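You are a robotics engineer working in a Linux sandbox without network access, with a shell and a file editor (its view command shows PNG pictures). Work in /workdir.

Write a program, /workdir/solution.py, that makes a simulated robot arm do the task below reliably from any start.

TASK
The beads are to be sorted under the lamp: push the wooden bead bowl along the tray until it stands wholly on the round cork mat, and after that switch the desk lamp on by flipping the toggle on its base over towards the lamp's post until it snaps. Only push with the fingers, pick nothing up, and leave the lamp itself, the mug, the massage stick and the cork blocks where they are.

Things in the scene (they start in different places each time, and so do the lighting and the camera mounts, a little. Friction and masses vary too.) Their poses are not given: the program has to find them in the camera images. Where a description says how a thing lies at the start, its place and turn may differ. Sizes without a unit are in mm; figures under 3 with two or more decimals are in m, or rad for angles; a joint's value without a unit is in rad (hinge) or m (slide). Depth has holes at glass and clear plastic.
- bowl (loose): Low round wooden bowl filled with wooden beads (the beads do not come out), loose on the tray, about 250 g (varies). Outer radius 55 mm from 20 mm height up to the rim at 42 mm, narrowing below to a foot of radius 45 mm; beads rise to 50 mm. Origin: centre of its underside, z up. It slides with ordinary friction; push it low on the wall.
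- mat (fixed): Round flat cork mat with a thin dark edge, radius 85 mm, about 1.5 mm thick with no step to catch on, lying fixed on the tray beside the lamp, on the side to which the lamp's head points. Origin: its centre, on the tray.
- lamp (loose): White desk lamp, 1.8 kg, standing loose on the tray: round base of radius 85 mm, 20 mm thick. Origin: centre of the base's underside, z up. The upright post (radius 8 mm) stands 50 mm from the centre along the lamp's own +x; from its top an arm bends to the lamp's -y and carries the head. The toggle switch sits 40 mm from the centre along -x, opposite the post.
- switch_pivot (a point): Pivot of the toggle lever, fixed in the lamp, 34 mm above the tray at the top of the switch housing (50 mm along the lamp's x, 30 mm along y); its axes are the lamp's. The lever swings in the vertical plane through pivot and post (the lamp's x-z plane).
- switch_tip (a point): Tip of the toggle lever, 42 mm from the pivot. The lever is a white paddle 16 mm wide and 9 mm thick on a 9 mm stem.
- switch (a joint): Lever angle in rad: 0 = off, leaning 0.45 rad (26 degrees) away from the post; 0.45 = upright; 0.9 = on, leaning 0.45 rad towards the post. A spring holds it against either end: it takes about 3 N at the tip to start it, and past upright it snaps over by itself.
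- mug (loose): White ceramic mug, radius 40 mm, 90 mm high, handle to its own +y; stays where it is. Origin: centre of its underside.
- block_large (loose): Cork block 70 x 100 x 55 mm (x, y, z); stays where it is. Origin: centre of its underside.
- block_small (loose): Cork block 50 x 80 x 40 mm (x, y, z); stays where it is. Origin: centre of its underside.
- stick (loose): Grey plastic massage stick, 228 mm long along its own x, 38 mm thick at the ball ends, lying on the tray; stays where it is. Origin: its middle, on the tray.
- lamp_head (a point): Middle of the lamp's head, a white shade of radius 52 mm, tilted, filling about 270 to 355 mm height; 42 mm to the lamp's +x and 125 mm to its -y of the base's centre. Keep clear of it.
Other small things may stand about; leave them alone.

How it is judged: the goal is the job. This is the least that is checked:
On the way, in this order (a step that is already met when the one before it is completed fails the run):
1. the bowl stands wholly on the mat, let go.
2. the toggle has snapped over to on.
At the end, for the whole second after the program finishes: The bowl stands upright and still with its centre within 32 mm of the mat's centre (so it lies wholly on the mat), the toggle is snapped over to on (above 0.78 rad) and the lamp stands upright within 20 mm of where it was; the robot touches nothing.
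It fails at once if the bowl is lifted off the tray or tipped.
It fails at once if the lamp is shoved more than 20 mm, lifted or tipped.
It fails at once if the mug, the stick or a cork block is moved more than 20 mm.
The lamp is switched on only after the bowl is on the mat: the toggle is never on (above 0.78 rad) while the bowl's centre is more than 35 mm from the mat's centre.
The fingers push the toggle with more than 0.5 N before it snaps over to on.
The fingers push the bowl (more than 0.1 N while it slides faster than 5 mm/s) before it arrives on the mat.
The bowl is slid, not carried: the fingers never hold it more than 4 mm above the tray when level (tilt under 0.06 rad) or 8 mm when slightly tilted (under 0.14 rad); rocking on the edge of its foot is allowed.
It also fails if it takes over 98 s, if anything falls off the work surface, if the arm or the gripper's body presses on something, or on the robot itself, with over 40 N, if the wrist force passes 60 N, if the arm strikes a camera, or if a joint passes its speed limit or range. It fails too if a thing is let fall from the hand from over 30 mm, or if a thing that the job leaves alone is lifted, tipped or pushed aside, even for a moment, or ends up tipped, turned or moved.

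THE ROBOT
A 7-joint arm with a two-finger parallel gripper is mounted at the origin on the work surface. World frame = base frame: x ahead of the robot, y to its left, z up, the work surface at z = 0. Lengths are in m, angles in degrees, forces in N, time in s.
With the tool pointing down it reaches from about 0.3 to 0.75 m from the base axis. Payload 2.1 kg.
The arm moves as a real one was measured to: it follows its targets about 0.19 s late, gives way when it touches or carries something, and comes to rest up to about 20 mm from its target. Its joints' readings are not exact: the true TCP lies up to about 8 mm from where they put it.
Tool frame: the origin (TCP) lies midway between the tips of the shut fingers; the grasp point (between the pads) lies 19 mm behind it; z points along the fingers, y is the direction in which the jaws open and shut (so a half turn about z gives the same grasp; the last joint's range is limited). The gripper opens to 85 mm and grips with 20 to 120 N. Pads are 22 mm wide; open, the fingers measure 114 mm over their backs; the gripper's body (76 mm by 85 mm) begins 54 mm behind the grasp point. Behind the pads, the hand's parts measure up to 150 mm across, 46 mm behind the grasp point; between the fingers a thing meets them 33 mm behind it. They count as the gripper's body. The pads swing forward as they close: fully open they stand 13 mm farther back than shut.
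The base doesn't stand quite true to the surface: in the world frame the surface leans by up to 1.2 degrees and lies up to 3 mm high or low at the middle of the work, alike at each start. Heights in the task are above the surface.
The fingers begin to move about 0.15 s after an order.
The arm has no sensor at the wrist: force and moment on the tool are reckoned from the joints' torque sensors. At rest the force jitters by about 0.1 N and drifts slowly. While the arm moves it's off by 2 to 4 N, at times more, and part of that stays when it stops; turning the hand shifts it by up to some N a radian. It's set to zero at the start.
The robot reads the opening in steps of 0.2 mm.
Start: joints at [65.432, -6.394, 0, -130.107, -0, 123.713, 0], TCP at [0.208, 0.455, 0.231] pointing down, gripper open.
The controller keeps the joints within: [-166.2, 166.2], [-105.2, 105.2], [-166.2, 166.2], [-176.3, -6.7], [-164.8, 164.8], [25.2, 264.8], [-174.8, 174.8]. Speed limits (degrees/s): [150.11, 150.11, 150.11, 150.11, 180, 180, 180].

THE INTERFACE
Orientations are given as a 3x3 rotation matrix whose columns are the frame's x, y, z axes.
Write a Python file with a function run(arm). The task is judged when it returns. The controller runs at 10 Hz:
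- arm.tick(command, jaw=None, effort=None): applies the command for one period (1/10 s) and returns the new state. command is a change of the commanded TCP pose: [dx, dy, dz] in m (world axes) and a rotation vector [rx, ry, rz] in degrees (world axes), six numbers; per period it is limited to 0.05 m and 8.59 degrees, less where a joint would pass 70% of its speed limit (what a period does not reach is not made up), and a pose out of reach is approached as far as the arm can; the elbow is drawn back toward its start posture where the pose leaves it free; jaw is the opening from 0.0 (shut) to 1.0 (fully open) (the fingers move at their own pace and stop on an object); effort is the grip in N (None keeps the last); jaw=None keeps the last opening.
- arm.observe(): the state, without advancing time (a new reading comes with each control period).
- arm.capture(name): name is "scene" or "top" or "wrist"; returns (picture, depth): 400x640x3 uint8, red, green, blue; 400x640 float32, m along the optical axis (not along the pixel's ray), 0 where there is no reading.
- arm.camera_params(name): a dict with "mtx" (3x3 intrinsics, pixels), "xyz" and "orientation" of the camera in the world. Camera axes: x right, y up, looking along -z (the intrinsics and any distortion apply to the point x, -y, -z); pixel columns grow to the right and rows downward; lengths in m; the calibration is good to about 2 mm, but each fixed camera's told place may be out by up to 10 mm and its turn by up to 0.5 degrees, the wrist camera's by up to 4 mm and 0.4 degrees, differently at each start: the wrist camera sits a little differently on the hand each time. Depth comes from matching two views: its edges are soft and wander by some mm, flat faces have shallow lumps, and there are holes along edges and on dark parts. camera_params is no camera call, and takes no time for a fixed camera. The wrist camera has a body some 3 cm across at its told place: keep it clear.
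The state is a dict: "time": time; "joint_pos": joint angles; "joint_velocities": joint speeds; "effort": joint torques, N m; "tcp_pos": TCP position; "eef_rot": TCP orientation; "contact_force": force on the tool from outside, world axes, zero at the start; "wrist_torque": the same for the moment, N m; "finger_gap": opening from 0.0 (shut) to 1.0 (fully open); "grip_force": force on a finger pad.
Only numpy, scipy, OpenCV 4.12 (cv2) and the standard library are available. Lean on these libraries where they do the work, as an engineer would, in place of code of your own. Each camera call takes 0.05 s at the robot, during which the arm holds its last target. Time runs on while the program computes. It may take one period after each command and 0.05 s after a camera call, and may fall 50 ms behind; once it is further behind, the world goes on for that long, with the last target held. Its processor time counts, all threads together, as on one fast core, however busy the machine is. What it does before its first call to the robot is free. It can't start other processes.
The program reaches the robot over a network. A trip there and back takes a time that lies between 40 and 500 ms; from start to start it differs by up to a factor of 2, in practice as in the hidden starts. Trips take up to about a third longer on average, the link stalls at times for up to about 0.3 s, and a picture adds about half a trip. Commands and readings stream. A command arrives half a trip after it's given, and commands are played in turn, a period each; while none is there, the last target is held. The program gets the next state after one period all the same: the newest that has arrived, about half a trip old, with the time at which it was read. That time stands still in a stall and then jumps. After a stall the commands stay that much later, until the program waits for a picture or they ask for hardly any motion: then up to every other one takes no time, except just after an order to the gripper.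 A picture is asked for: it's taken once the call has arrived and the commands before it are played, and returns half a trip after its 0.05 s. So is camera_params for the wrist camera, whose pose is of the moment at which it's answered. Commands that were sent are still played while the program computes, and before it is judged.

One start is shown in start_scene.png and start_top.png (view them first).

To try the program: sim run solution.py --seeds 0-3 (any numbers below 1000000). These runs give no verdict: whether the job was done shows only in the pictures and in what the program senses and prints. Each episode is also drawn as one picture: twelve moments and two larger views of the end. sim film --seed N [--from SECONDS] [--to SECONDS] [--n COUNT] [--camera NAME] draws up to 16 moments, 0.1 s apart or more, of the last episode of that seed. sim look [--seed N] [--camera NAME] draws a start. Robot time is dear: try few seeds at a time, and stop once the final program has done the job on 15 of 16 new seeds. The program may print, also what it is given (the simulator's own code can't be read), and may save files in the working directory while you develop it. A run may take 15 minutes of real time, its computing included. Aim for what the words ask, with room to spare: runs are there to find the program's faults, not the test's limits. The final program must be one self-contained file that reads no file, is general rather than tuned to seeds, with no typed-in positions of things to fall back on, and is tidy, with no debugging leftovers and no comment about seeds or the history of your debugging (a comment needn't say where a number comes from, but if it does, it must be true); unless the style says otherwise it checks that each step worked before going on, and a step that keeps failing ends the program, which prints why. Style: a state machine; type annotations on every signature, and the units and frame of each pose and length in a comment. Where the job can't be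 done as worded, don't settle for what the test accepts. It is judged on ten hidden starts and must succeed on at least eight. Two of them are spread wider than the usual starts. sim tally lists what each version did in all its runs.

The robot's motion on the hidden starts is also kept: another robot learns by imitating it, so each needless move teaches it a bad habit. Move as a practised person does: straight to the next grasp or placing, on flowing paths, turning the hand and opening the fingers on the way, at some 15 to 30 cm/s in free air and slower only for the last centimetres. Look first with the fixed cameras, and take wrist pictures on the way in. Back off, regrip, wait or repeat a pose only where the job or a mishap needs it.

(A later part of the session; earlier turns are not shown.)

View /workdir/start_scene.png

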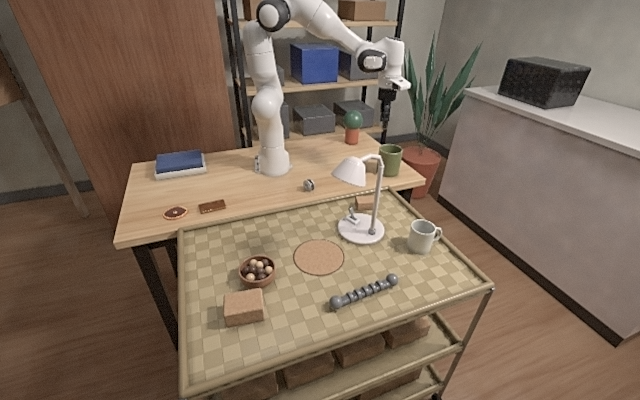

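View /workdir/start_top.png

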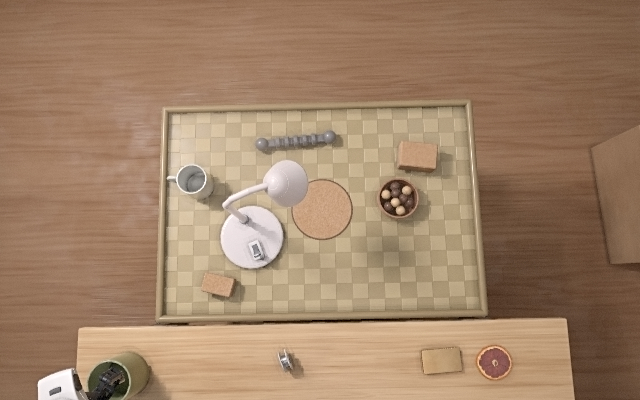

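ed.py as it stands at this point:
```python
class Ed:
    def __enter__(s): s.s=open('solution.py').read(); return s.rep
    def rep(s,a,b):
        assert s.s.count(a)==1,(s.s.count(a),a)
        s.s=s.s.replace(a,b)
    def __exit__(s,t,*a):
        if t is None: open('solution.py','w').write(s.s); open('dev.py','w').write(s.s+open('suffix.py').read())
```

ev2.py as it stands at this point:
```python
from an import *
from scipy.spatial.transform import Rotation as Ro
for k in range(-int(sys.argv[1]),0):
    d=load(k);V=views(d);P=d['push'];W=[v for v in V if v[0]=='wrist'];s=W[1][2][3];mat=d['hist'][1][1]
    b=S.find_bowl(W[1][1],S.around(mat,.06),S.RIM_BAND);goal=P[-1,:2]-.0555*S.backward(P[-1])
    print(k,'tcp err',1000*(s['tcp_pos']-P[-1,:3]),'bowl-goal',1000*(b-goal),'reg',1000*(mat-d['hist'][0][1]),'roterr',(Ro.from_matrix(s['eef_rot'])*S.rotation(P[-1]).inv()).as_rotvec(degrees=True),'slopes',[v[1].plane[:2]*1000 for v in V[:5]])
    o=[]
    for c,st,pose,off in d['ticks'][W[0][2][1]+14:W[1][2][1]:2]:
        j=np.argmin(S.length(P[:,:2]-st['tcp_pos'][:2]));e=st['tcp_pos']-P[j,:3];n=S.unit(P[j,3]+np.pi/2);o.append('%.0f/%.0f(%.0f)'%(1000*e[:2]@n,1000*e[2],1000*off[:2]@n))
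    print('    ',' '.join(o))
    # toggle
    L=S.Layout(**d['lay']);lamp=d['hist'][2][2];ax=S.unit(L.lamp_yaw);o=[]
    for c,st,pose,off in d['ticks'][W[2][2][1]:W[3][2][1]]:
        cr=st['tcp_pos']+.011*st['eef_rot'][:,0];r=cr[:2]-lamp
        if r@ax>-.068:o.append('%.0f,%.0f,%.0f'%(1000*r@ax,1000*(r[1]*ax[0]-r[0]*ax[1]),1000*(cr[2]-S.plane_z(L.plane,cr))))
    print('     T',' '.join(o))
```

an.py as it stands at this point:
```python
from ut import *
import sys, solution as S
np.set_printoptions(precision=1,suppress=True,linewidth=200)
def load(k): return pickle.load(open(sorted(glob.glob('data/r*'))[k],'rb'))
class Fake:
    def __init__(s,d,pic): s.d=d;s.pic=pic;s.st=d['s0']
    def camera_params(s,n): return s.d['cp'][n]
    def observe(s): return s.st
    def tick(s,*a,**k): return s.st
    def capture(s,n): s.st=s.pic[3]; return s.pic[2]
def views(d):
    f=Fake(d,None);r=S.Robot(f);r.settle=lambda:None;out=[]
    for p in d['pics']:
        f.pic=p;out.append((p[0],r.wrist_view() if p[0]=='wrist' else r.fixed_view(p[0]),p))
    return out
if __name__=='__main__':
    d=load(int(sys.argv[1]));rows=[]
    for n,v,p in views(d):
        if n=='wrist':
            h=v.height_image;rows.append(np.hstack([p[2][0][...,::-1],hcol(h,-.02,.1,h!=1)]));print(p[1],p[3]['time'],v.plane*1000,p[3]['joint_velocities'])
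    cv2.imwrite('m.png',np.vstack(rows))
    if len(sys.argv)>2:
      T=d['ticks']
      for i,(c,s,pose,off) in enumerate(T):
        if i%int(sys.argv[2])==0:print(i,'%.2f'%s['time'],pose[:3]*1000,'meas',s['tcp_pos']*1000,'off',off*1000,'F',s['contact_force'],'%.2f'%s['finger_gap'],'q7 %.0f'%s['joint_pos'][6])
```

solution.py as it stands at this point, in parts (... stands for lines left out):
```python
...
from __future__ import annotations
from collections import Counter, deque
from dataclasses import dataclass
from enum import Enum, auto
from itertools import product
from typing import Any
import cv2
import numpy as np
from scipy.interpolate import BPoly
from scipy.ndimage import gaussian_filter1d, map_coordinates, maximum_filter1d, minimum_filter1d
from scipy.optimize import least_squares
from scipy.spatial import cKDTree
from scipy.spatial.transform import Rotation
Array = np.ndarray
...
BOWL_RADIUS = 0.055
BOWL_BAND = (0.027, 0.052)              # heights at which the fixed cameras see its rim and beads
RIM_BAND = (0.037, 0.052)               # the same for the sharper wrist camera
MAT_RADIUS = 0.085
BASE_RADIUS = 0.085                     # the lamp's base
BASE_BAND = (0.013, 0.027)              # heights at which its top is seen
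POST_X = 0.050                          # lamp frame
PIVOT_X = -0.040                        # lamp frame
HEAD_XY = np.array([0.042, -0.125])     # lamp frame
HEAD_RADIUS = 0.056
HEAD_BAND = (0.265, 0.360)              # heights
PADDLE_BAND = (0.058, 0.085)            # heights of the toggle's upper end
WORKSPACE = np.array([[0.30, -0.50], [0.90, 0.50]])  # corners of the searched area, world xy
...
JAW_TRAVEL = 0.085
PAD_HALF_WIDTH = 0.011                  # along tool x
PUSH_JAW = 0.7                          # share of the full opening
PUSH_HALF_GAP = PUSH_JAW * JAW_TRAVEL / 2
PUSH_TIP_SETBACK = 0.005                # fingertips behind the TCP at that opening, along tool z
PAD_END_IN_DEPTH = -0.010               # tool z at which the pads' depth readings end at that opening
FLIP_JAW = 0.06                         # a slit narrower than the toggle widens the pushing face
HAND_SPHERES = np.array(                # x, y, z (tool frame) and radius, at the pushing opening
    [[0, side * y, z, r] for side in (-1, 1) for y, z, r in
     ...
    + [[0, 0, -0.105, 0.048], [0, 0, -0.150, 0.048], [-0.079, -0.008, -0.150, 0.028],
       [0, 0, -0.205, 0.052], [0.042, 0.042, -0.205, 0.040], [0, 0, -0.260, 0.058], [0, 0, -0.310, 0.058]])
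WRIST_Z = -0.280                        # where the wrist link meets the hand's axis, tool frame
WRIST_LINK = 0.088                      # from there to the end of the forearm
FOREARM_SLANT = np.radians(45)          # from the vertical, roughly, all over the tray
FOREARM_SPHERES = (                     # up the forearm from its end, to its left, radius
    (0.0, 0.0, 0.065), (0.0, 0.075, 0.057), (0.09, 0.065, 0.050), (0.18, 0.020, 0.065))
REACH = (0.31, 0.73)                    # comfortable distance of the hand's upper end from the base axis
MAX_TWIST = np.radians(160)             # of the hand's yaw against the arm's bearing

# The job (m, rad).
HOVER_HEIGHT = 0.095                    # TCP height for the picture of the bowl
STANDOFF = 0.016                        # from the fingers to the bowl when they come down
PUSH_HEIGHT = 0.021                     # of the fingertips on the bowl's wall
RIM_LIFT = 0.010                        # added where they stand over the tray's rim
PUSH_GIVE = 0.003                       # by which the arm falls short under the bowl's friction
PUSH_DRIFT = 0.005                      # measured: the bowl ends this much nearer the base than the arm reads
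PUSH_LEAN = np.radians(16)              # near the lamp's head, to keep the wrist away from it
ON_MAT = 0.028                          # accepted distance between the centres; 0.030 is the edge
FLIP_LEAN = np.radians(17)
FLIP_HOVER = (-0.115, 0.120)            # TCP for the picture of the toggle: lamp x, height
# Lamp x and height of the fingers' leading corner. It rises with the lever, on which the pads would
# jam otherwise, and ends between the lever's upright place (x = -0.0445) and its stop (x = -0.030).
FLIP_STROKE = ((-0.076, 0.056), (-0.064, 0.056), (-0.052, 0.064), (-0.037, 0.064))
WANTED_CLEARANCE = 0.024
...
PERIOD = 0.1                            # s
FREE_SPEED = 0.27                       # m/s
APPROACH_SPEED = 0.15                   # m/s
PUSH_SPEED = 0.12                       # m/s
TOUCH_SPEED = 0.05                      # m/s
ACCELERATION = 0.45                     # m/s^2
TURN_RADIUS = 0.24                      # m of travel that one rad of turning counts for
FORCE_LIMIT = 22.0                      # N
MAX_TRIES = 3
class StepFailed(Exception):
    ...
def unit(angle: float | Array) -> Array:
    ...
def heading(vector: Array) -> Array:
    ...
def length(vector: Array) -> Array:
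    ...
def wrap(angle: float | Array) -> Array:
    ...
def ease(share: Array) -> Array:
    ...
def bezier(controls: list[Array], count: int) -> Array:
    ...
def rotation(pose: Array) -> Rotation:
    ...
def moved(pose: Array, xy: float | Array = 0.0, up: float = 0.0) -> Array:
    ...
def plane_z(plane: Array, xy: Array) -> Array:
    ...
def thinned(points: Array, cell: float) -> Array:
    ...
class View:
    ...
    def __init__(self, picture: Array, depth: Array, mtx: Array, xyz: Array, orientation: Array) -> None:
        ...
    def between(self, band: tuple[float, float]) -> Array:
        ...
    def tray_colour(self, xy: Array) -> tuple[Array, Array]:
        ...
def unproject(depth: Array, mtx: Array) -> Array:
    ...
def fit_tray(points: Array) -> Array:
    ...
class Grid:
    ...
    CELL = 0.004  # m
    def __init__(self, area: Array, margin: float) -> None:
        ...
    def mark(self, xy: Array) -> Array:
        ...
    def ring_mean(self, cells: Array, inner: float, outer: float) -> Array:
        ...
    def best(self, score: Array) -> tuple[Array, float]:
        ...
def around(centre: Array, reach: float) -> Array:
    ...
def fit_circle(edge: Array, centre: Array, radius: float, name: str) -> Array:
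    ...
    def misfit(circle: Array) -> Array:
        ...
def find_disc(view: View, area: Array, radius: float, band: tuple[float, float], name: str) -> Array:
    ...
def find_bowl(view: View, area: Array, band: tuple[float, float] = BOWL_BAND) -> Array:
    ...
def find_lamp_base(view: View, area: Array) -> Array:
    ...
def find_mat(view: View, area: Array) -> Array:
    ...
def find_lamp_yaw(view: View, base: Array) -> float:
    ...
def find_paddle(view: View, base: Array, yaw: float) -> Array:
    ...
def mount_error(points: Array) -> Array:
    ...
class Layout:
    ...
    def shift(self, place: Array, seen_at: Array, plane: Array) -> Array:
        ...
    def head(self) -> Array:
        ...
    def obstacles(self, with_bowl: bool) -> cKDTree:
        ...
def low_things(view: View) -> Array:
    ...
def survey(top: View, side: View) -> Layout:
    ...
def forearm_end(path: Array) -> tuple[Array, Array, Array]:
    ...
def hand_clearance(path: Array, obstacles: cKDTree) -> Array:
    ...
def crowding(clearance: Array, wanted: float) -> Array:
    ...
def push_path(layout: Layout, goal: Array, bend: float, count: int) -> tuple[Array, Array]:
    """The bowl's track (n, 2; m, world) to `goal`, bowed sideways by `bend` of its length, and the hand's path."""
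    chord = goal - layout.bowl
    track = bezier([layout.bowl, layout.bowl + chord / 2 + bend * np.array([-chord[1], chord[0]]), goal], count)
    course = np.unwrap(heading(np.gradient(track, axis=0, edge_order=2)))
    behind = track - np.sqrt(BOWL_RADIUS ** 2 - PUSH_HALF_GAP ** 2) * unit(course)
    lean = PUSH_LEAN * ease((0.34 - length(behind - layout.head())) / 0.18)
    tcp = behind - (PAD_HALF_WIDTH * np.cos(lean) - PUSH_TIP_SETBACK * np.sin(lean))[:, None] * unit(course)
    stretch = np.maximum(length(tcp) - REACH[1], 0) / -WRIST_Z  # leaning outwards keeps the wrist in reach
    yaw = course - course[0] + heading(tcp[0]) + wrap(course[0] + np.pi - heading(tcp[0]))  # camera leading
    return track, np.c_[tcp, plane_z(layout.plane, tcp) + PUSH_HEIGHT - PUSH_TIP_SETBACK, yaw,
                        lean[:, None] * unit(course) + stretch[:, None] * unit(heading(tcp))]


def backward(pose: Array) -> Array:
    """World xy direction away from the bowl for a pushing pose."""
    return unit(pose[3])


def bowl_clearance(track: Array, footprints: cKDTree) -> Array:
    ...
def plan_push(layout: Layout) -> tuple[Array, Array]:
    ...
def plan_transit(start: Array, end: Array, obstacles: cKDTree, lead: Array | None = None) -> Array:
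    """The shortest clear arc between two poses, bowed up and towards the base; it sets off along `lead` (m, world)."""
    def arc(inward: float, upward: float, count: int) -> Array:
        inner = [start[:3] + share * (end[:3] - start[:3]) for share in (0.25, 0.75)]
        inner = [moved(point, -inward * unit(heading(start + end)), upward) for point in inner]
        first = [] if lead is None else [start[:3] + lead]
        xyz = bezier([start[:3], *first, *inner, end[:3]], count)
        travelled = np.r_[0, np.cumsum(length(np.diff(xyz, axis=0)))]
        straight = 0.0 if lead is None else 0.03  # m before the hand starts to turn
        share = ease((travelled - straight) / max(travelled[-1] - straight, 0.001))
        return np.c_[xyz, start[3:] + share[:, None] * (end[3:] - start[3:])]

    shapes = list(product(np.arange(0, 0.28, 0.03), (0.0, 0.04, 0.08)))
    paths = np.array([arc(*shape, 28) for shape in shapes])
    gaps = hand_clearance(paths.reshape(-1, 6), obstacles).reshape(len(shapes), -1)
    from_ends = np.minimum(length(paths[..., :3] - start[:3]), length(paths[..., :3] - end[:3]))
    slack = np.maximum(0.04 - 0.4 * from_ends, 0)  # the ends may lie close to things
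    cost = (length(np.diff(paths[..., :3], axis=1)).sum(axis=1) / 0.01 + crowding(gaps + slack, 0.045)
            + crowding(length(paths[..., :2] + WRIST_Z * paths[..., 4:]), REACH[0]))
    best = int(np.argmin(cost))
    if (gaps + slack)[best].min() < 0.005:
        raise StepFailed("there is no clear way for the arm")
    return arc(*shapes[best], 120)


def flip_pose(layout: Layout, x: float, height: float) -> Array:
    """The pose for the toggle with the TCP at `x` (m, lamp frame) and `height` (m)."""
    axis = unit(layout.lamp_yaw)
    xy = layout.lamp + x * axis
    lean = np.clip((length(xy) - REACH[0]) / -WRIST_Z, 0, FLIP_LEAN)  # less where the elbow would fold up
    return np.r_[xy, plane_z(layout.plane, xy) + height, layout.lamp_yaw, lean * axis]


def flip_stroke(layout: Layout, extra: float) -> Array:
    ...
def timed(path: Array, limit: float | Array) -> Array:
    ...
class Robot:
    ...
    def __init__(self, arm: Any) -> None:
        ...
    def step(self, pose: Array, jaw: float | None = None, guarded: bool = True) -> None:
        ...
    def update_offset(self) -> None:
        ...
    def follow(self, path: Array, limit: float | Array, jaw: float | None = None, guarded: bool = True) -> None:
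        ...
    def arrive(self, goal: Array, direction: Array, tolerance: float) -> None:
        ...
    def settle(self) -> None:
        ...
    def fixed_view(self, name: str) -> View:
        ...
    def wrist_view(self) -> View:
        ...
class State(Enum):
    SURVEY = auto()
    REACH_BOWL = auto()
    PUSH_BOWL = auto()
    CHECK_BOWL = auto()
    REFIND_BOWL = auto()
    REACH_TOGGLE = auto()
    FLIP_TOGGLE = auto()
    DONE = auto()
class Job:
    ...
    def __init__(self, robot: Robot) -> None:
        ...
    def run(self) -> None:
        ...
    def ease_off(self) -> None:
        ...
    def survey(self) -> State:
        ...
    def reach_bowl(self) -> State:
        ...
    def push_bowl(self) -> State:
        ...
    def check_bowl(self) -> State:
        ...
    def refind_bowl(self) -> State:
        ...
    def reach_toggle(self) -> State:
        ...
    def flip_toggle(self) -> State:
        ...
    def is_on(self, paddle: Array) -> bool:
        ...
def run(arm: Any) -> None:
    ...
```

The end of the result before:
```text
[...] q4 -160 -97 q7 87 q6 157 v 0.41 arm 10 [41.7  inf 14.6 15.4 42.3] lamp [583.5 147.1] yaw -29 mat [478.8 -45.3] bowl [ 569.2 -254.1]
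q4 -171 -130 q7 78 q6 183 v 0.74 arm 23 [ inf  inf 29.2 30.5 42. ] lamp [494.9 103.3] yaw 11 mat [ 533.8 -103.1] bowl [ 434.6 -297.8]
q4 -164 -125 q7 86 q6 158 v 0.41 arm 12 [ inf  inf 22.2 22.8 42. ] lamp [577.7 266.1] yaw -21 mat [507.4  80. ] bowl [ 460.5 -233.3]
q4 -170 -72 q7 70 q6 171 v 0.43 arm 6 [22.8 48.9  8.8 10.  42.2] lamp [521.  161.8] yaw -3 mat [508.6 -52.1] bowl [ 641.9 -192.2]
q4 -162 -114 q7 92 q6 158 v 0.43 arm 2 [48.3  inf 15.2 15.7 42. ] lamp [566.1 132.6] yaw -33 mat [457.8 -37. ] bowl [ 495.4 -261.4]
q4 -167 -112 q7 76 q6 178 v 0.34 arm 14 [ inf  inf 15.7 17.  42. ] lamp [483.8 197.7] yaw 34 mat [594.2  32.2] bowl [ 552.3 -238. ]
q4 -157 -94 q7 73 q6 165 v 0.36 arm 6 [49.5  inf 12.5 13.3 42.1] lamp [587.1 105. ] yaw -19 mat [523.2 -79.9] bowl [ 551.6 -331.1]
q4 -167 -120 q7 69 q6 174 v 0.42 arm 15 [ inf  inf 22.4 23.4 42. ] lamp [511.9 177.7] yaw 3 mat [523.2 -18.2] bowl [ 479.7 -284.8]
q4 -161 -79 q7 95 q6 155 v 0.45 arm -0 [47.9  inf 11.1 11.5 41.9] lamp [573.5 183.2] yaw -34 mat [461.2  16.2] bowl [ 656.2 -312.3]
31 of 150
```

```bash
cd /workdir; python3 - <<'E'
from ed import Ed
with Ed() as rep:
    rep("PUSH_LEAN = np.radians(16)","PUSH_LEAN = np.radians(25)")
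    rep("ease((0.34 - length(behind - layout.head())) / 0.18)","ease((0.38 - length(behind - layout.head())) / 0.22)")
    rep("REACH = (0.31, 0.73)","REACH = (0.33, 0.73)")
    rep("np.clip((length(xy) - REACH[0]) / -WRIST_Z, 0, FLIP_LEAN)  # less where the elbow would fold up","np.clip((length(xy) - REACH[0]) / 0.4, 0, FLIP_LEAN)  # less near the base, where the arm folds up")
E
OMP_NUM_THREADS=1 python3 stress.py 0;OMP_NUM_THREADS=1 python3 stress.py 1; python3 off.py | cut -c1-100
```

```text
model error [[ 5.4  3.5 11.5]
 [26.4 17.9 18.8]
 [35.7 24.  27.8]]
q4 -159 1 q7 81 q6 159 v 2.41 arm -21 [ 4.4 12.7 12.7 46.1 42.1] lamp [635.6 118.2] yaw -32 mat [533.3 -48.3] bowl [ 625.2 -186.1]
q4 -158 -85 q7 88 q6 155 v 0.56 arm 14 [56.6  inf 18.1 19.2 42.2] lamp [595.5 216.3] yaw -28 mat [500.6  37.7] bowl [ 623.  -199.5]
q4 -157 -88 q7 74 q6 162 v 0.50 arm 23 [ inf  inf 19.4 20.7 41.9] lamp [611.6 230.7] yaw -9 mat [578.8  32.6] bowl [ 597.3 -354.5]
FAIL push there is no clear way to push the bowl onto the mat lamp [549.  305.2] yaw -21 mat [468.   98.7] bowl [ 466.8 -300.3]
FAIL push there is no clear way to push the bowl onto the mat lamp [725.7 291.8] yaw 33 mat [846.8 102.6] bowl [ 445.5 -244.5]
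FAIL push there is no clear way to push the bowl onto the mat lamp [699.5 143.4] yaw 22 mat [777.9 -53.3] bowl [ 467.6 -317.8]
FAIL push there is no clear way to push the bowl onto the mat lamp [725.2  41.1] yaw 18 mat [ 790.  -156.5] bowl [ 594.1 -315. ]
q4 -163 -112 q7 92 q6 157 v 0.53 arm 10 [57.2  inf 15.  16.1 42. ] lamp [566.1 132.6] yaw -33 mat [457.8 -37. ] bowl [ 495.4 -261.4]
q4 -161 -79 q7 95 q6 156 v 0.57 arm 12 [48.5  inf 20.9 21.8 41.9] lamp [573.5 183.2] yaw -34 mat [461.2  16.2] bowl [ 656.2 -312.3]
9 of 150
model error [[ 5.4  3.5 11.5]
 [26.4 17.9 18.8]
 [35.7 24.  27.8]]
q4 -168 -100 q7 73 q6 170 v 0.42 arm 12 [20.8  inf 17.8 11.2 42. ] lamp [498.5  98.9] yaw -15 mat [446.1 -98.6] bowl [ 505.1 -248.3]
q4 -153 -89 q7 96 q6 153 v 0.57 arm 19 [ inf  inf 28.5 29.4 41.9] lamp [614.  308.5] yaw -34 mat [501.5 143.3] bowl [ 602.9 -282. ]
q4 -155 -84 q7 83 q6 156 v 0.49 arm 15 [41.5  inf 14.1 15.3 41.9] lamp [606.  196.2] yaw -24 mat [520.4   8.3] bowl [ 627.4 -229. ]
q4 -154 -35 q7 64 q6 155 v 0.58 arm 20 [51.1  inf 15.1 16.3 42.1] lamp [723.5  48.8] yaw -31 mat [ 616.5 -130.5] bowl [ 655.  -254.8]
FAIL push there is no clear way to push the bowl onto the mat lamp [717.  253.3] yaw 20 mat [784.9  66.2] bowl [ 551.3 -348.4]
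q4 -168 -100 q7 88 q6 160 v 0.46 arm 14 [42.7  inf 17.3 18.4 42.3] lamp [561.4  91.1] yaw -30 mat [456.2 -93.1] bowl [ 515.5 -328. ]
FAIL push there is no clear way to push the bowl onto the mat lamp [705.4 253.3] yaw 33 mat [817.3  82.6] bowl [ 458.4 -236. ]
FAIL push there is no clear way to push the bowl onto the mat lamp [574.8 128.8] yaw -33 mat [461.7 -47.9] bowl [ 665.3 -186. ]
FAIL t1 there is no clear way for the arm lamp [497.   58.9] yaw -12 mat [ 454.2 -149.7] bowl [ 650.  -323.5]
q4 -159 -41 q7 74 q6 161 v 0.55 arm 15 [33.4  inf 14.1 15.3 42. ] lamp [626.4  83.3] yaw -26 mat [ 534.6 -108.9] bowl [ 632.2 -267.5]
q4 -159 -51 q7 88 q6 159 v 0.58 arm 14 [18.7 40.8 40.9 58.3 42.3] lamp [596.3 180.5] yaw -29 mat [487.7 -11.5] bowl [ 634.7 -172.9]
11 of 150
bowl [ 0.582 -0.245] mat [ 0.651 -0.048] lamp [0.594 0.16 ] 17 goal [0.005 0.001] matgap 0.057 bowlg
   clr [  inf 0.051 0.051] minr [0.382 0.501] scene diff [ 0.009 -0.014] [ 0.01  -0.015] [ 0.009 -0.
bowl [ 0.588 -0.261] mat [ 0.541 -0.123] lamp [0.593 0.086] -14 goal [ 0.004 -0.   ] matgap 0.078 bo
   clr [0.045 0.028 0.028] minr [0.353 0.413] scene diff [ 0.002 -0.001] [ 0.004 -0.002] [ 0.002 -0.
bowl [ 0.476 -0.323] mat [0.551 0.075] lamp [0.567 0.291] 2 goal [0.005 0.002] matgap 0.054 bowlgap 
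   clr [  inf 0.029 0.05 ] minr [0.333 0.518] scene diff [ 0.    -0.009] [-0.004 -0.004] [-0.004 -0.
bowl [ 0.5   -0.272] mat [0.528 0.016] lamp [0.53 0.22] -4 goal [0.022 0.001] matgap -0.002 bowlgap 
   clr [  inf 0.046 0.042] minr [0.35  0.438] scene diff [0.005 0.005] [0.005 0.003] [0.001 0.005] z
bowl [ 0.625 -0.341] mat [0.507 0.086] lamp [0.526 0.287] -2 goal [ 0.015 -0.004] matgap 0.004 bowlg
   clr [0.053 0.021 0.054] minr [0.395 0.45 ] scene diff [-0.009  0.009] [-0.005  0.009] [-0.003  0.
bowl [ 0.509 -0.213] mat [ 0.573 -0.098] lamp [0.546 0.098] 8 goal [ 0.006 -0.   ] matgap 0.057 bowl
   clr [  inf 0.055 0.043] minr [0.357 0.44 ] scene diff [-0.014  0.001] [-0.015  0.   ] [-0.014 -0.
bowl [ 0.516 -0.324] mat [ 0.623 -0.029] lamp [0.691 0.181] -18 goal [0.005 0.001] matgap 0.075 bowl
   clr [  inf 0.027 0.051] minr [0.345 0.574] scene diff [0.009 0.009] [0.007 0.006] [0.009 0.003] z
bowl [ 0.572 -0.324] mat [0.563 0.02 ] lamp [0.657 0.198] -23 goal [0.005 0.001] matgap 0.064 bowlga
   clr [  inf 0.033 0.043] minr [0.373 0.526] scene diff [ 0.003 -0.006] [ 0.002 -0.006] [ 0.003 -0.
```

```bash
cd /workdir; python3 - <<'E'
from ed import Ed
s=open('solution.py').read()
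def between(a,b): i=s.index(a); return s[i:s.index(b,i)]
with Ed() as rep:
    rep(between("    stretch = ","def backward"),'''    tilt = lean[:, None] * unit(course)
    wrist = tcp + WRIST_Z * tilt
    tilt += (np.maximum(length(wrist) - REACH[1], 0) / -WRIST_Z)[:, None] * unit(heading(wrist))  # stay in reach
    yaw = course - course[0] + heading(tcp[0]) + wrap(course[0] + np.pi - heading(tcp[0]))  # camera leading
    return track, np.c_[tcp, plane_z(layout.plane, tcp) + PUSH_HEIGHT - PUSH_TIP_SETBACK, yaw, tilt]


''')
    rep("REACH = (0.33, 0.73)","REACH = (0.33, 0.74)")
    rep("def arc(inward: float, upward: float, count: int)","def arc(shares: tuple[float, float], inward: float, upward: float, count: int)")
    rep("for share in (0.25, 0.75)]","for share in shares]")
    rep("product(np.arange(0, 0.28, 0.03), (0.0, 0.04, 0.08))","product(((0.25, 0.75), (0.55, 0.95)), np.arange(0, 0.29, 0.035), (0.0, 0.04, 0.08))")
E
OMP_NUM_THREADS=1 python3 stress.py 0 | grep -v "mat \[[78]" ;OMP_NUM_THREADS=1 python3 stress.py 1| grep -v "mat \[[78]"; sim run dev.py --seeds 6; sim run dev.py --seeds 4;  sim run dev.py --seeds 20-22; python3 ev.py 5; python3 ev2.py 5
```

```text
model error [[ 5.4  3.5 11.5]
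 [26.4 17.9 18.8]
 [35.7 24.  27.8]]
q4 -155 -74 q7 81 q6 156 v 0.48 arm 10 [34.1 22.9 11.4 12.6 42.1] lamp [635.6 118.2] yaw -32 mat [533.3 -48.3] bowl [ 625.2 -186.1]
q4 -156 -85 q7 88 q6 155 v 0.56 arm 14 [45.1  inf 18.1 19.2 42.2] lamp [595.5 216.3] yaw -28 mat [500.6  37.7] bowl [ 623.  -199.5]
q4 -157 -88 q7 74 q6 162 v 0.50 arm 23 [ inf  inf 19.4 20.7 41.9] lamp [611.6 230.7] yaw -9 mat [578.8  32.6] bowl [ 597.3 -354.5]
FAIL push there is no clear way to push the bowl onto the mat lamp [549.  305.2] yaw -21 mat [468.   98.7] bowl [ 466.8 -300.3]
FAIL push there is no clear way to push the bowl onto the mat lamp [725.2  41.1] yaw 18 mat [ 790.  -156.5] bowl [ 594.1 -315. ]
q4 -169 -74 q7 69 q6 171 v 0.47 arm 22 [46.7  inf 22.4 19.4 42.2] lamp [521.  161.8] yaw -3 mat [508.6 -52.1] bowl [ 641.9 -192.2]
q4 -164 -112 q7 92 q6 157 v 0.53 arm 10 [ inf  inf 15.  16.1 42. ] lamp [566.1 132.6] yaw -33 mat [457.8 -37. ] bowl [ 495.4 -261.4]
q4 -158 -76 q7 95 q6 156 v 0.57 arm 12 [43.1  inf 20.9 21.8 41.9] lamp [573.5 183.2] yaw -34 mat [461.2  16.2] bowl [ 656.2 -312.3]
10 of 150
model error [[ 5.4  3.5 11.5]
 [26.4 17.9 18.8]
 [35.7 24.  27.8]]
q4 -169 -100 q7 73 q6 170 v 0.43 arm 16 [32.1  inf 17.8 13.1 42. ] lamp [498.5  98.9] yaw -15 mat [446.1 -98.6] bowl [ 505.1 -248.3]
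q4 -153 -89 q7 95 q6 153 v 0.56 arm 19 [ inf  inf 28.5 29.4 41.9] lamp [614.  308.5] yaw -34 mat [501.5 143.3] bowl [ 602.9 -282. ]
q4 -154 -84 q7 83 q6 156 v 0.49 arm 15 [44.8  inf 14.1 15.3 41.9] lamp [606.  196.2] yaw -24 mat [520.4   8.3] bowl [ 627.4 -229. ]
q4 -152 -74 q7 64 q6 155 v 0.58 arm 20 [51.1  inf 15.1 16.3 42.1] lamp [723.5  48.8] yaw -31 mat [ 616.5 -130.5] bowl [ 655.  -254.8]
q4 -167 -100 q7 88 q6 161 v 0.45 arm 14 [46.   inf 17.3 18.4 42.3] lamp [561.4  91.1] yaw -30 mat [456.2 -93.1] bowl [ 515.5 -328. ]
FAIL push there is no clear way to push the bowl onto the mat lamp [574.8 128.8] yaw -33 mat [461.7 -47.9] bowl [ 665.3 -186. ]
FAIL t1 there is no clear way for the arm lamp [497.   58.9] yaw -12 mat [ 454.2 -149.7] bowl [ 650.  -323.5]
q4 -162 -74 q7 74 q6 161 v 0.47 arm 15 [45.1 55.3 14.1 15.3 42. ] lamp [626.4  83.3] yaw -26 mat [ 534.6 -108.9] bowl [ 632.2 -267.5]
q4 -155 -74 q7 88 q6 158 v 0.56 arm 8 [24.6 17.1 17.9 44.9 42.3] lamp [596.3 180.5] yaw -29 mat [487.7 -11.5] bowl [ 634.7 -172.9]
11 of 150
seed 6: ran (22.29 s, 0.45 s of it while the program computed)
  peaks (forces smoothed over 0.04 s; joint_speed as a share of its limit): {'wrist_N': 4.62, 'joint_speed': 0.53}
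  printed:
      shift [-3.9  4.1] dz 2.2
      shift [ 3.6 -1.9] dz 1.2
    the bowl is 12 mm from the mat's centre
      shift [5.9 1.5] dz 0.2
    the toggle's end is -19 mm from its pivot towards the post
    the toggle's end is +12 mm from its pivot towards the post
    done: the bowl is on the mat and the lamp is on
    mount [-0.00014374 -0.00201624 -0.00346551]
seed 6 drawn, picture: /workdir/pics/film_19_6.png
1 run
seed 4: ran (19.85 s, 0.38 s of it while the program computed)
  peaks (forces smoothed over 0.04 s; joint_speed as a share of its limit): {'wrist_N': 3.57, 'joint_speed': 0.49}
  printed:
      shift [ 2.2 -6.9] dz 7.6
      shift [ 0.1 -0. ] dz -1.4
    the bowl is 11 mm from the mat's centre
      shift [6.5 5.1] dz 0.2
    the toggle's end is -18 mm from its pivot towards the post
    the toggle's end is +12 mm from its pivot towards the post
    done: the bowl is on the mat and the lamp is on
    mount [-0.00112051 -0.00094202  0.00160705]
seed 4 drawn, picture: /workdir/pics/film_20_4.png
1 run
seed 20: ran (18.41 s, 0.41 s of it while the program computed)
  peaks (forces smoothed over 0.04 s; joint_speed as a share of its limit): {'wrist_N': 4.01, 'joint_speed': 0.37}
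  printed:
      shift [-4.7  7.3] dz -3.3
      shift [ 0.9 -1.8] dz 0.1
    the bowl is 3 mm from the mat's centre
      shift [7.1 1.5] dz 1.3
    the toggle's end is -19 mm from its pivot towards the post
    the toggle's end is +12 mm from its pivot towards the post
    done: the bowl is on the mat and the lamp is on
    mount [-0.0003508  -0.00101222 -0.00236842]
seed 21: ran (19.87 s, 0.37 s of it while the program computed)
  peaks (forces smoothed over 0.04 s; joint_speed as a share of its limit): {'wrist_N': 3.92, 'joint_speed': 0.49}
  printed:
      shift [-11.3 -11.6] dz -4.8
      shift [-0.4  0.8] dz -1.1
    the bowl is 4 mm from the mat's centre
      shift [2.7 2.6] dz -2.3
    the toggle's end is -18 mm from its pivot towards the post
    the toggle's end is +12 mm from its pivot towards the post
    done: the bowl is on the mat and the lamp is on
    mount [-0.00163041 -0.00102812 -0.00249629]
seed 22: ran (20.56 s, 0.42 s of it while the program computed)
  peaks (forces smoothed over 0.04 s; joint_speed as a share of its limit): {'wrist_N': 3.65, 'joint_speed': 0.44}
  printed:
      shift [-0.5  4.8] dz 3.1
      shift [ 0.5 -1.3] dz -1.0
    the bowl is 3 mm from the mat's centre
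      shift [ 3.3 -2.6] dz 0.4
    the toggle's end is -18 mm from its pivot towards the post
    the toggle's end is +12 mm from its pivot towards the post
    done: the bowl is on the mat and the lamp is on
    mount [ 0.0009079  -0.00152341 -0.00140628]
seed 20 drawn, picture: /workdir/pics/film_23_20.png
seed 21 drawn, picture: /workdir/pics/film_23_21.png
seed 22 drawn, picture: /workdir/pics/film_23_22.png
3 run
-5 ['lamp 1.8', 'bowl [12.4 -1.4]', 'lamp 1.9', 'bowl [12.1 -0.5]'] plan [22.2  1. ] moves ['(291,136):0.0', '(193,176):0.1', '(229,243):0.3'] Fmax 9.0 q4 -163 q7 70
-4 ['lamp 0.6', 'bowl [  2.3 -10.5]', 'lamp 0.2', 'bowl [  1.8 -11.6]'] plan [ 4.3 -0.2] moves ['(416,161):0.1', '(315,157):0.1', '(209,175):0.0', '(216,274):0.3'] Fmax 8.1 q4 -161 q7 57
-3 ['lamp 0.6', 'bowl [ 2.5 -1.7]', 'lamp 1.1', 'bowl [-0.3 -3.4]'] plan [3.9 0. ] moves ['(301,133):0.1', '(401,144):0.1', '(196,175):0.2', '(229,280):21.4'] Fmax 8.8 q4 -153 q7 52
-2 ['lamp 0.5', 'bowl [ 0.2 -4.9]', 'lamp 1.5', 'bowl [-1.  -7.6]'] plan [5.1 0.1] moves ['(383,151):0.1', '(309,162):0.0', '(184,187):0.0', '(280,222):0.1'] Fmax 5.1 q4 -165 q7 79
-1 ['lamp 0.9', 'bowl [ 0.9 -1.1]', 'lamp 0.6', 'bowl [ 1.9 -0.8]'] plan [5.4 0. ] moves ['(206,172):0.1'] Fmax 5.0 q4 -164 q7 72
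-5 tcp err [-3.3  0.3  2.2] bowl-goal [-6.4 -1.5] reg [ 3.6 -1.9] roterr [0.2 0.5 1.5] slopes [array([ -0. , -14.5]), array([ 1.5, -6.9]), array([-10.4, -15.2]), array([  3.4, -19.1]), array([  2.9, -31.9])]
     3/0(-3) 5/0(-0) 7/-1(1) 8/-1(3) 6/-2(5) 4/-2(6) 3/-2(7) 4/-3(8) 3/-3(9) 1/-3(9) -0/-2(8) -1/-1(8) -0/-0(8) -0/0(8) -1/1(8) -1/1(7) -2/1(7) -3/1(6) -3/2(5) -3/2(5)
     T -62,7,61 -58,8,62 -58,8,62 -58,8,62 -55,7,63 -50,7,65 -44,6,66 -40,4,66 -37,2,65 -36,1,65 -35,2,65 -35,2,64 -36,2,64 -36,2,63 -36,3,63 -40,6,63 -44,9,69 -46,11,80 -48,12,102 -49,11,122 -51,10,139 -54,9,152 -55,8,157
-4 tcp err [-2.5 -7.5  2.3] bowl-goal [ -2.6 -10.4] reg [ 0.1 -0. ] roterr [-0.2  0.4  1.5] slopes [array([-2.5, -7.7]), array([-6.5, -7.1]), array([ -8.6, -19.6]), array([  0.2, -18.8]), array([  1.4, -33.4])]
     5/2(-3) 8/1(1) 8/-0(3) 6/-4(3) 6/-5(4) 5/-5(6) 2/-3(6) -0/-0(5) -3/2(5) -4/2(5)
     T -67,6,59 -62,7,62 -58,7,63 -56,7,64 -53,7,65 -48,6,66 -42,5,66 -38,2,66 -37,2,65 -36,2,64 -37,2,64 -37,2,64 -37,2,63 -37,3,63 -40,5,64 -42,7,70 -44,8,84 -46,7,104 -47,6,121 -50,5,142 -52,4,152 -55,3,157
-3 tcp err [-0.1 -0.8 -0.9] bowl-goal [-0.7 -3. ] reg [ 0.9 -1.8] roterr [-0.1  0.1  1.1] slopes [array([ -3.1, -16.3]), array([  3.4, -10.7]), array([ -7.8, -21.1]), array([ -0.3, -26. ]), array([  3.8, -31.4])]
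     5/-1(1) 6/-2(3) 4/-2(4) 3/-2(4) 2/-2(5) 2/-2(5) 1/-2(5)
     T -67,5,61 -62,5,63 -59,4,63 -57,4,63 -53,4,64 -48,3,66 -43,3,66 -36,1,67 -33,-0,66 -32,-0,65 -32,0,64 -32,0,64 -32,1,64 -33,1,64 -36,1,66 -40,-1,74 -44,-1,90 -46,-1,109 -48,-2,129 -51,-3,147 -54,-3,155
-2 tcp err [-2.8 -0.6 -2.6] bowl-goal [-4.1 -2.9] reg [-0.4  0.8] roterr [0.2 0.5 1.5] slopes [array([ 4.1, -1.9]), array([ 2.2, -3. ]), array([ 3.8, -6.7]), array([  7.7, -14.4]), array([ -3. , -26.4])]
     -4/2(-9) 1/1(-8) 3/1(-7) 8/1(-5) 11/0(-1) 12/-1(2) 10/-3(5) 7/-3(6) 2/-3(6) -2/-3(6)
     T -63,6,60 -60,7,61 -57,7,62 -55,7,62 -51,6,63 -46,5,65 -41,4,65 -39,2,65 -37,1,65 -37,1,64 -37,1,64 -37,1,64 -38,2,63 -41,6,63 -45,9,67 -49,14,79 -50,15,97 -51,15,115 -53,14,136 -55,12,148 -57,9,156
-1 tcp err [-3.9  0.5  1.8] bowl-goal [-6.9  0.3] reg [ 0.5 -1.3] roterr [-0.1  0.5  1.5] slopes [array([ 2.2, -6.8]), array([-7.8, -7.3]), array([ -5.4, -11.1]), array([  8.2, -18.2]), array([ -1.3, -33.1])]
     -1/1(-4) 1/0(-3) 2/0(-3) 4/0(-2) 6/-0(1) 4/-1(2) 3/-1(2) 3/-1(3) 2/-1(4) 0/1(4) -2/2(3) -3/2(3)
     T -65,3,60 -59,4,62 -56,4,63 -54,5,63 -50,5,65 -44,5,66 -38,4,67 -34,2,66 -34,2,65 -34,2,64 -34,3,64 -34,3,64 -35,4,64 -38,6,65 -42,10,72 -45,10,87 -47,9,104 -48,8,126 -50,5,144 -51,4,152 -54,1,157
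```

```bash
cd /workdir; python3 -c "
from an import *
d=load(-3);P=d['pics']
cv2.imwrite('m.png',np.vstack([np.hstack([cv2.resize(P[i][2][0][y:y+200,x:x+260,::-1],None,fx=3,fy=3) for i in ii]) for ii,x,y in(((0,-2),150,130),((1,-1),230,130))]))
for ph in (2,0):
 for k in range(-11,0):
  d=load(k);W=[p for p in d['pics'] if p[0]=='wrist']
  if len(W)!=4 or len(d['pics'])>8:continue
  T=d['ticks'];p=d['s0']['tcp_pos'].copy();C=[]
  for c,*_ in T:p=p+c[:3];C.append(p)
  C=np.array(C);i0=W[ph][1];n=S.unit(T[i0+15][2][3]+np.pi/2);tr=[C[i0-1]]*12;o=[];f=[]
  for i in range(i0,i0+(20 if ph else 26)):
    tr.append(tr[-1]+.55*(C[i]-tr[-1]));o.append((T[i][1]['tcp_pos']-tr[-4]*.5-tr[-5]*.5)[:2]@n*1000);f.append(T[i][3][:2]@n*1000)
  print('%4.0f |'%f[0],' '.join('%3.0f'%x for x in o))
 print()
"
```

View /workdir/m.png

```text
  -2 |  -3  -3  -3  -3  -4  -4  -4  -5  -6  -8  -9 -10  -9  -8  -6  -4  -4  -4  -2  -1
   3 |   1   1   1   1  -0  -1  -0   1   2   3   3   3   1  -2  -3  -2  -1  -1  -1  -1
   2 |   1   1   1   0  -2  -4  -5  -5  -6  -6  -6  -6  -6  -5  -4  -3  -3  -2  -2  -1
  -1 |   1   1   1   1   1  -2  -4  -6  -6  -7  -8  -8  -8  -7  -6  -5  -4  -4  -3  -3
  -1 |  -4  -3  -3  -3  -4  -4  -6  -8  -9 -10 -11 -11  -9  -7  -5  -6  -2  -1  -0   0
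  -1 |  -4  -3  -3  -4  -5  -6  -6  -7  -8  -9  -9  -9  -8  -6  -4  -2  -1  -0   0   1
  -4 |  -0   0   0  -0  -1  -3  -4  -4  -4  -4  -3  -2  -1   0   0   1   1   2   2   3
  -2 |  -4  -3  -3  -4  -5  -5  -5  -8  -9 -10 -10 -11 -12 -10  -7  -5  -4  -3  -3  -2
   1 |   1   1   1   1  -1  -3  -4  -5  -6  -7  -8  -7  -6  -5  -4  -3  -2  -2  -1  -0

  -3 |   0   0   0   1   1   1   0  -3  -4  -4  -4  -4  -3  -1   0   2   2   3   4   6   7   8   8   8   8   7
  -3 |  -0  -0  -0  -0   1   1  -1  -3  -3  -3  -3  -3  -3  -3  -2  -2  -3  -3  -3  -3  -3  -3  -4  -4  -6  -6
  -3 |  -0  -0  -0   0  -0  -2  -5  -8  -9  -8  -8  -7  -5  -5  -4  -4  -3  -1   1   3   4   6   7   8   8   8
  -4 |   1   1   1   1   1   0  -1  -4  -6  -8  -7  -6  -4  -2  -1  -0   1   2   3   5   7   9  10  10  10  11
  -3 |   0   0   0   1   2   2   1  -2  -4  -4  -4  -4  -3  -1   0   1   2   2   4   5   6   7   7   7   7   8
  -2 |   1   1   1   2   2   1   0  -1  -4  -6  -6  -5  -3  -1   1   3   4   4   5   6   6   6   7   7   7   6
  -3 |   1   1   1   1   1   1  -0  -1  -2  -1  -1  -0   1   2   4   5   5   4   4   4   5   5   5   6   6   5
  -2 |  -0  -0  -0   0   1   2   2  -0  -4  -7  -9  -9 -10  -9  -9  -7  -6  -6  -5  -4  -1   2   3   5   6   8
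  -2 |   0   0   0   1   2   2   0  -2  -3  -4  -4  -4  -4  -4  -3  -3  -3  -3  -2  -1   1   2   3   3   3   3
```

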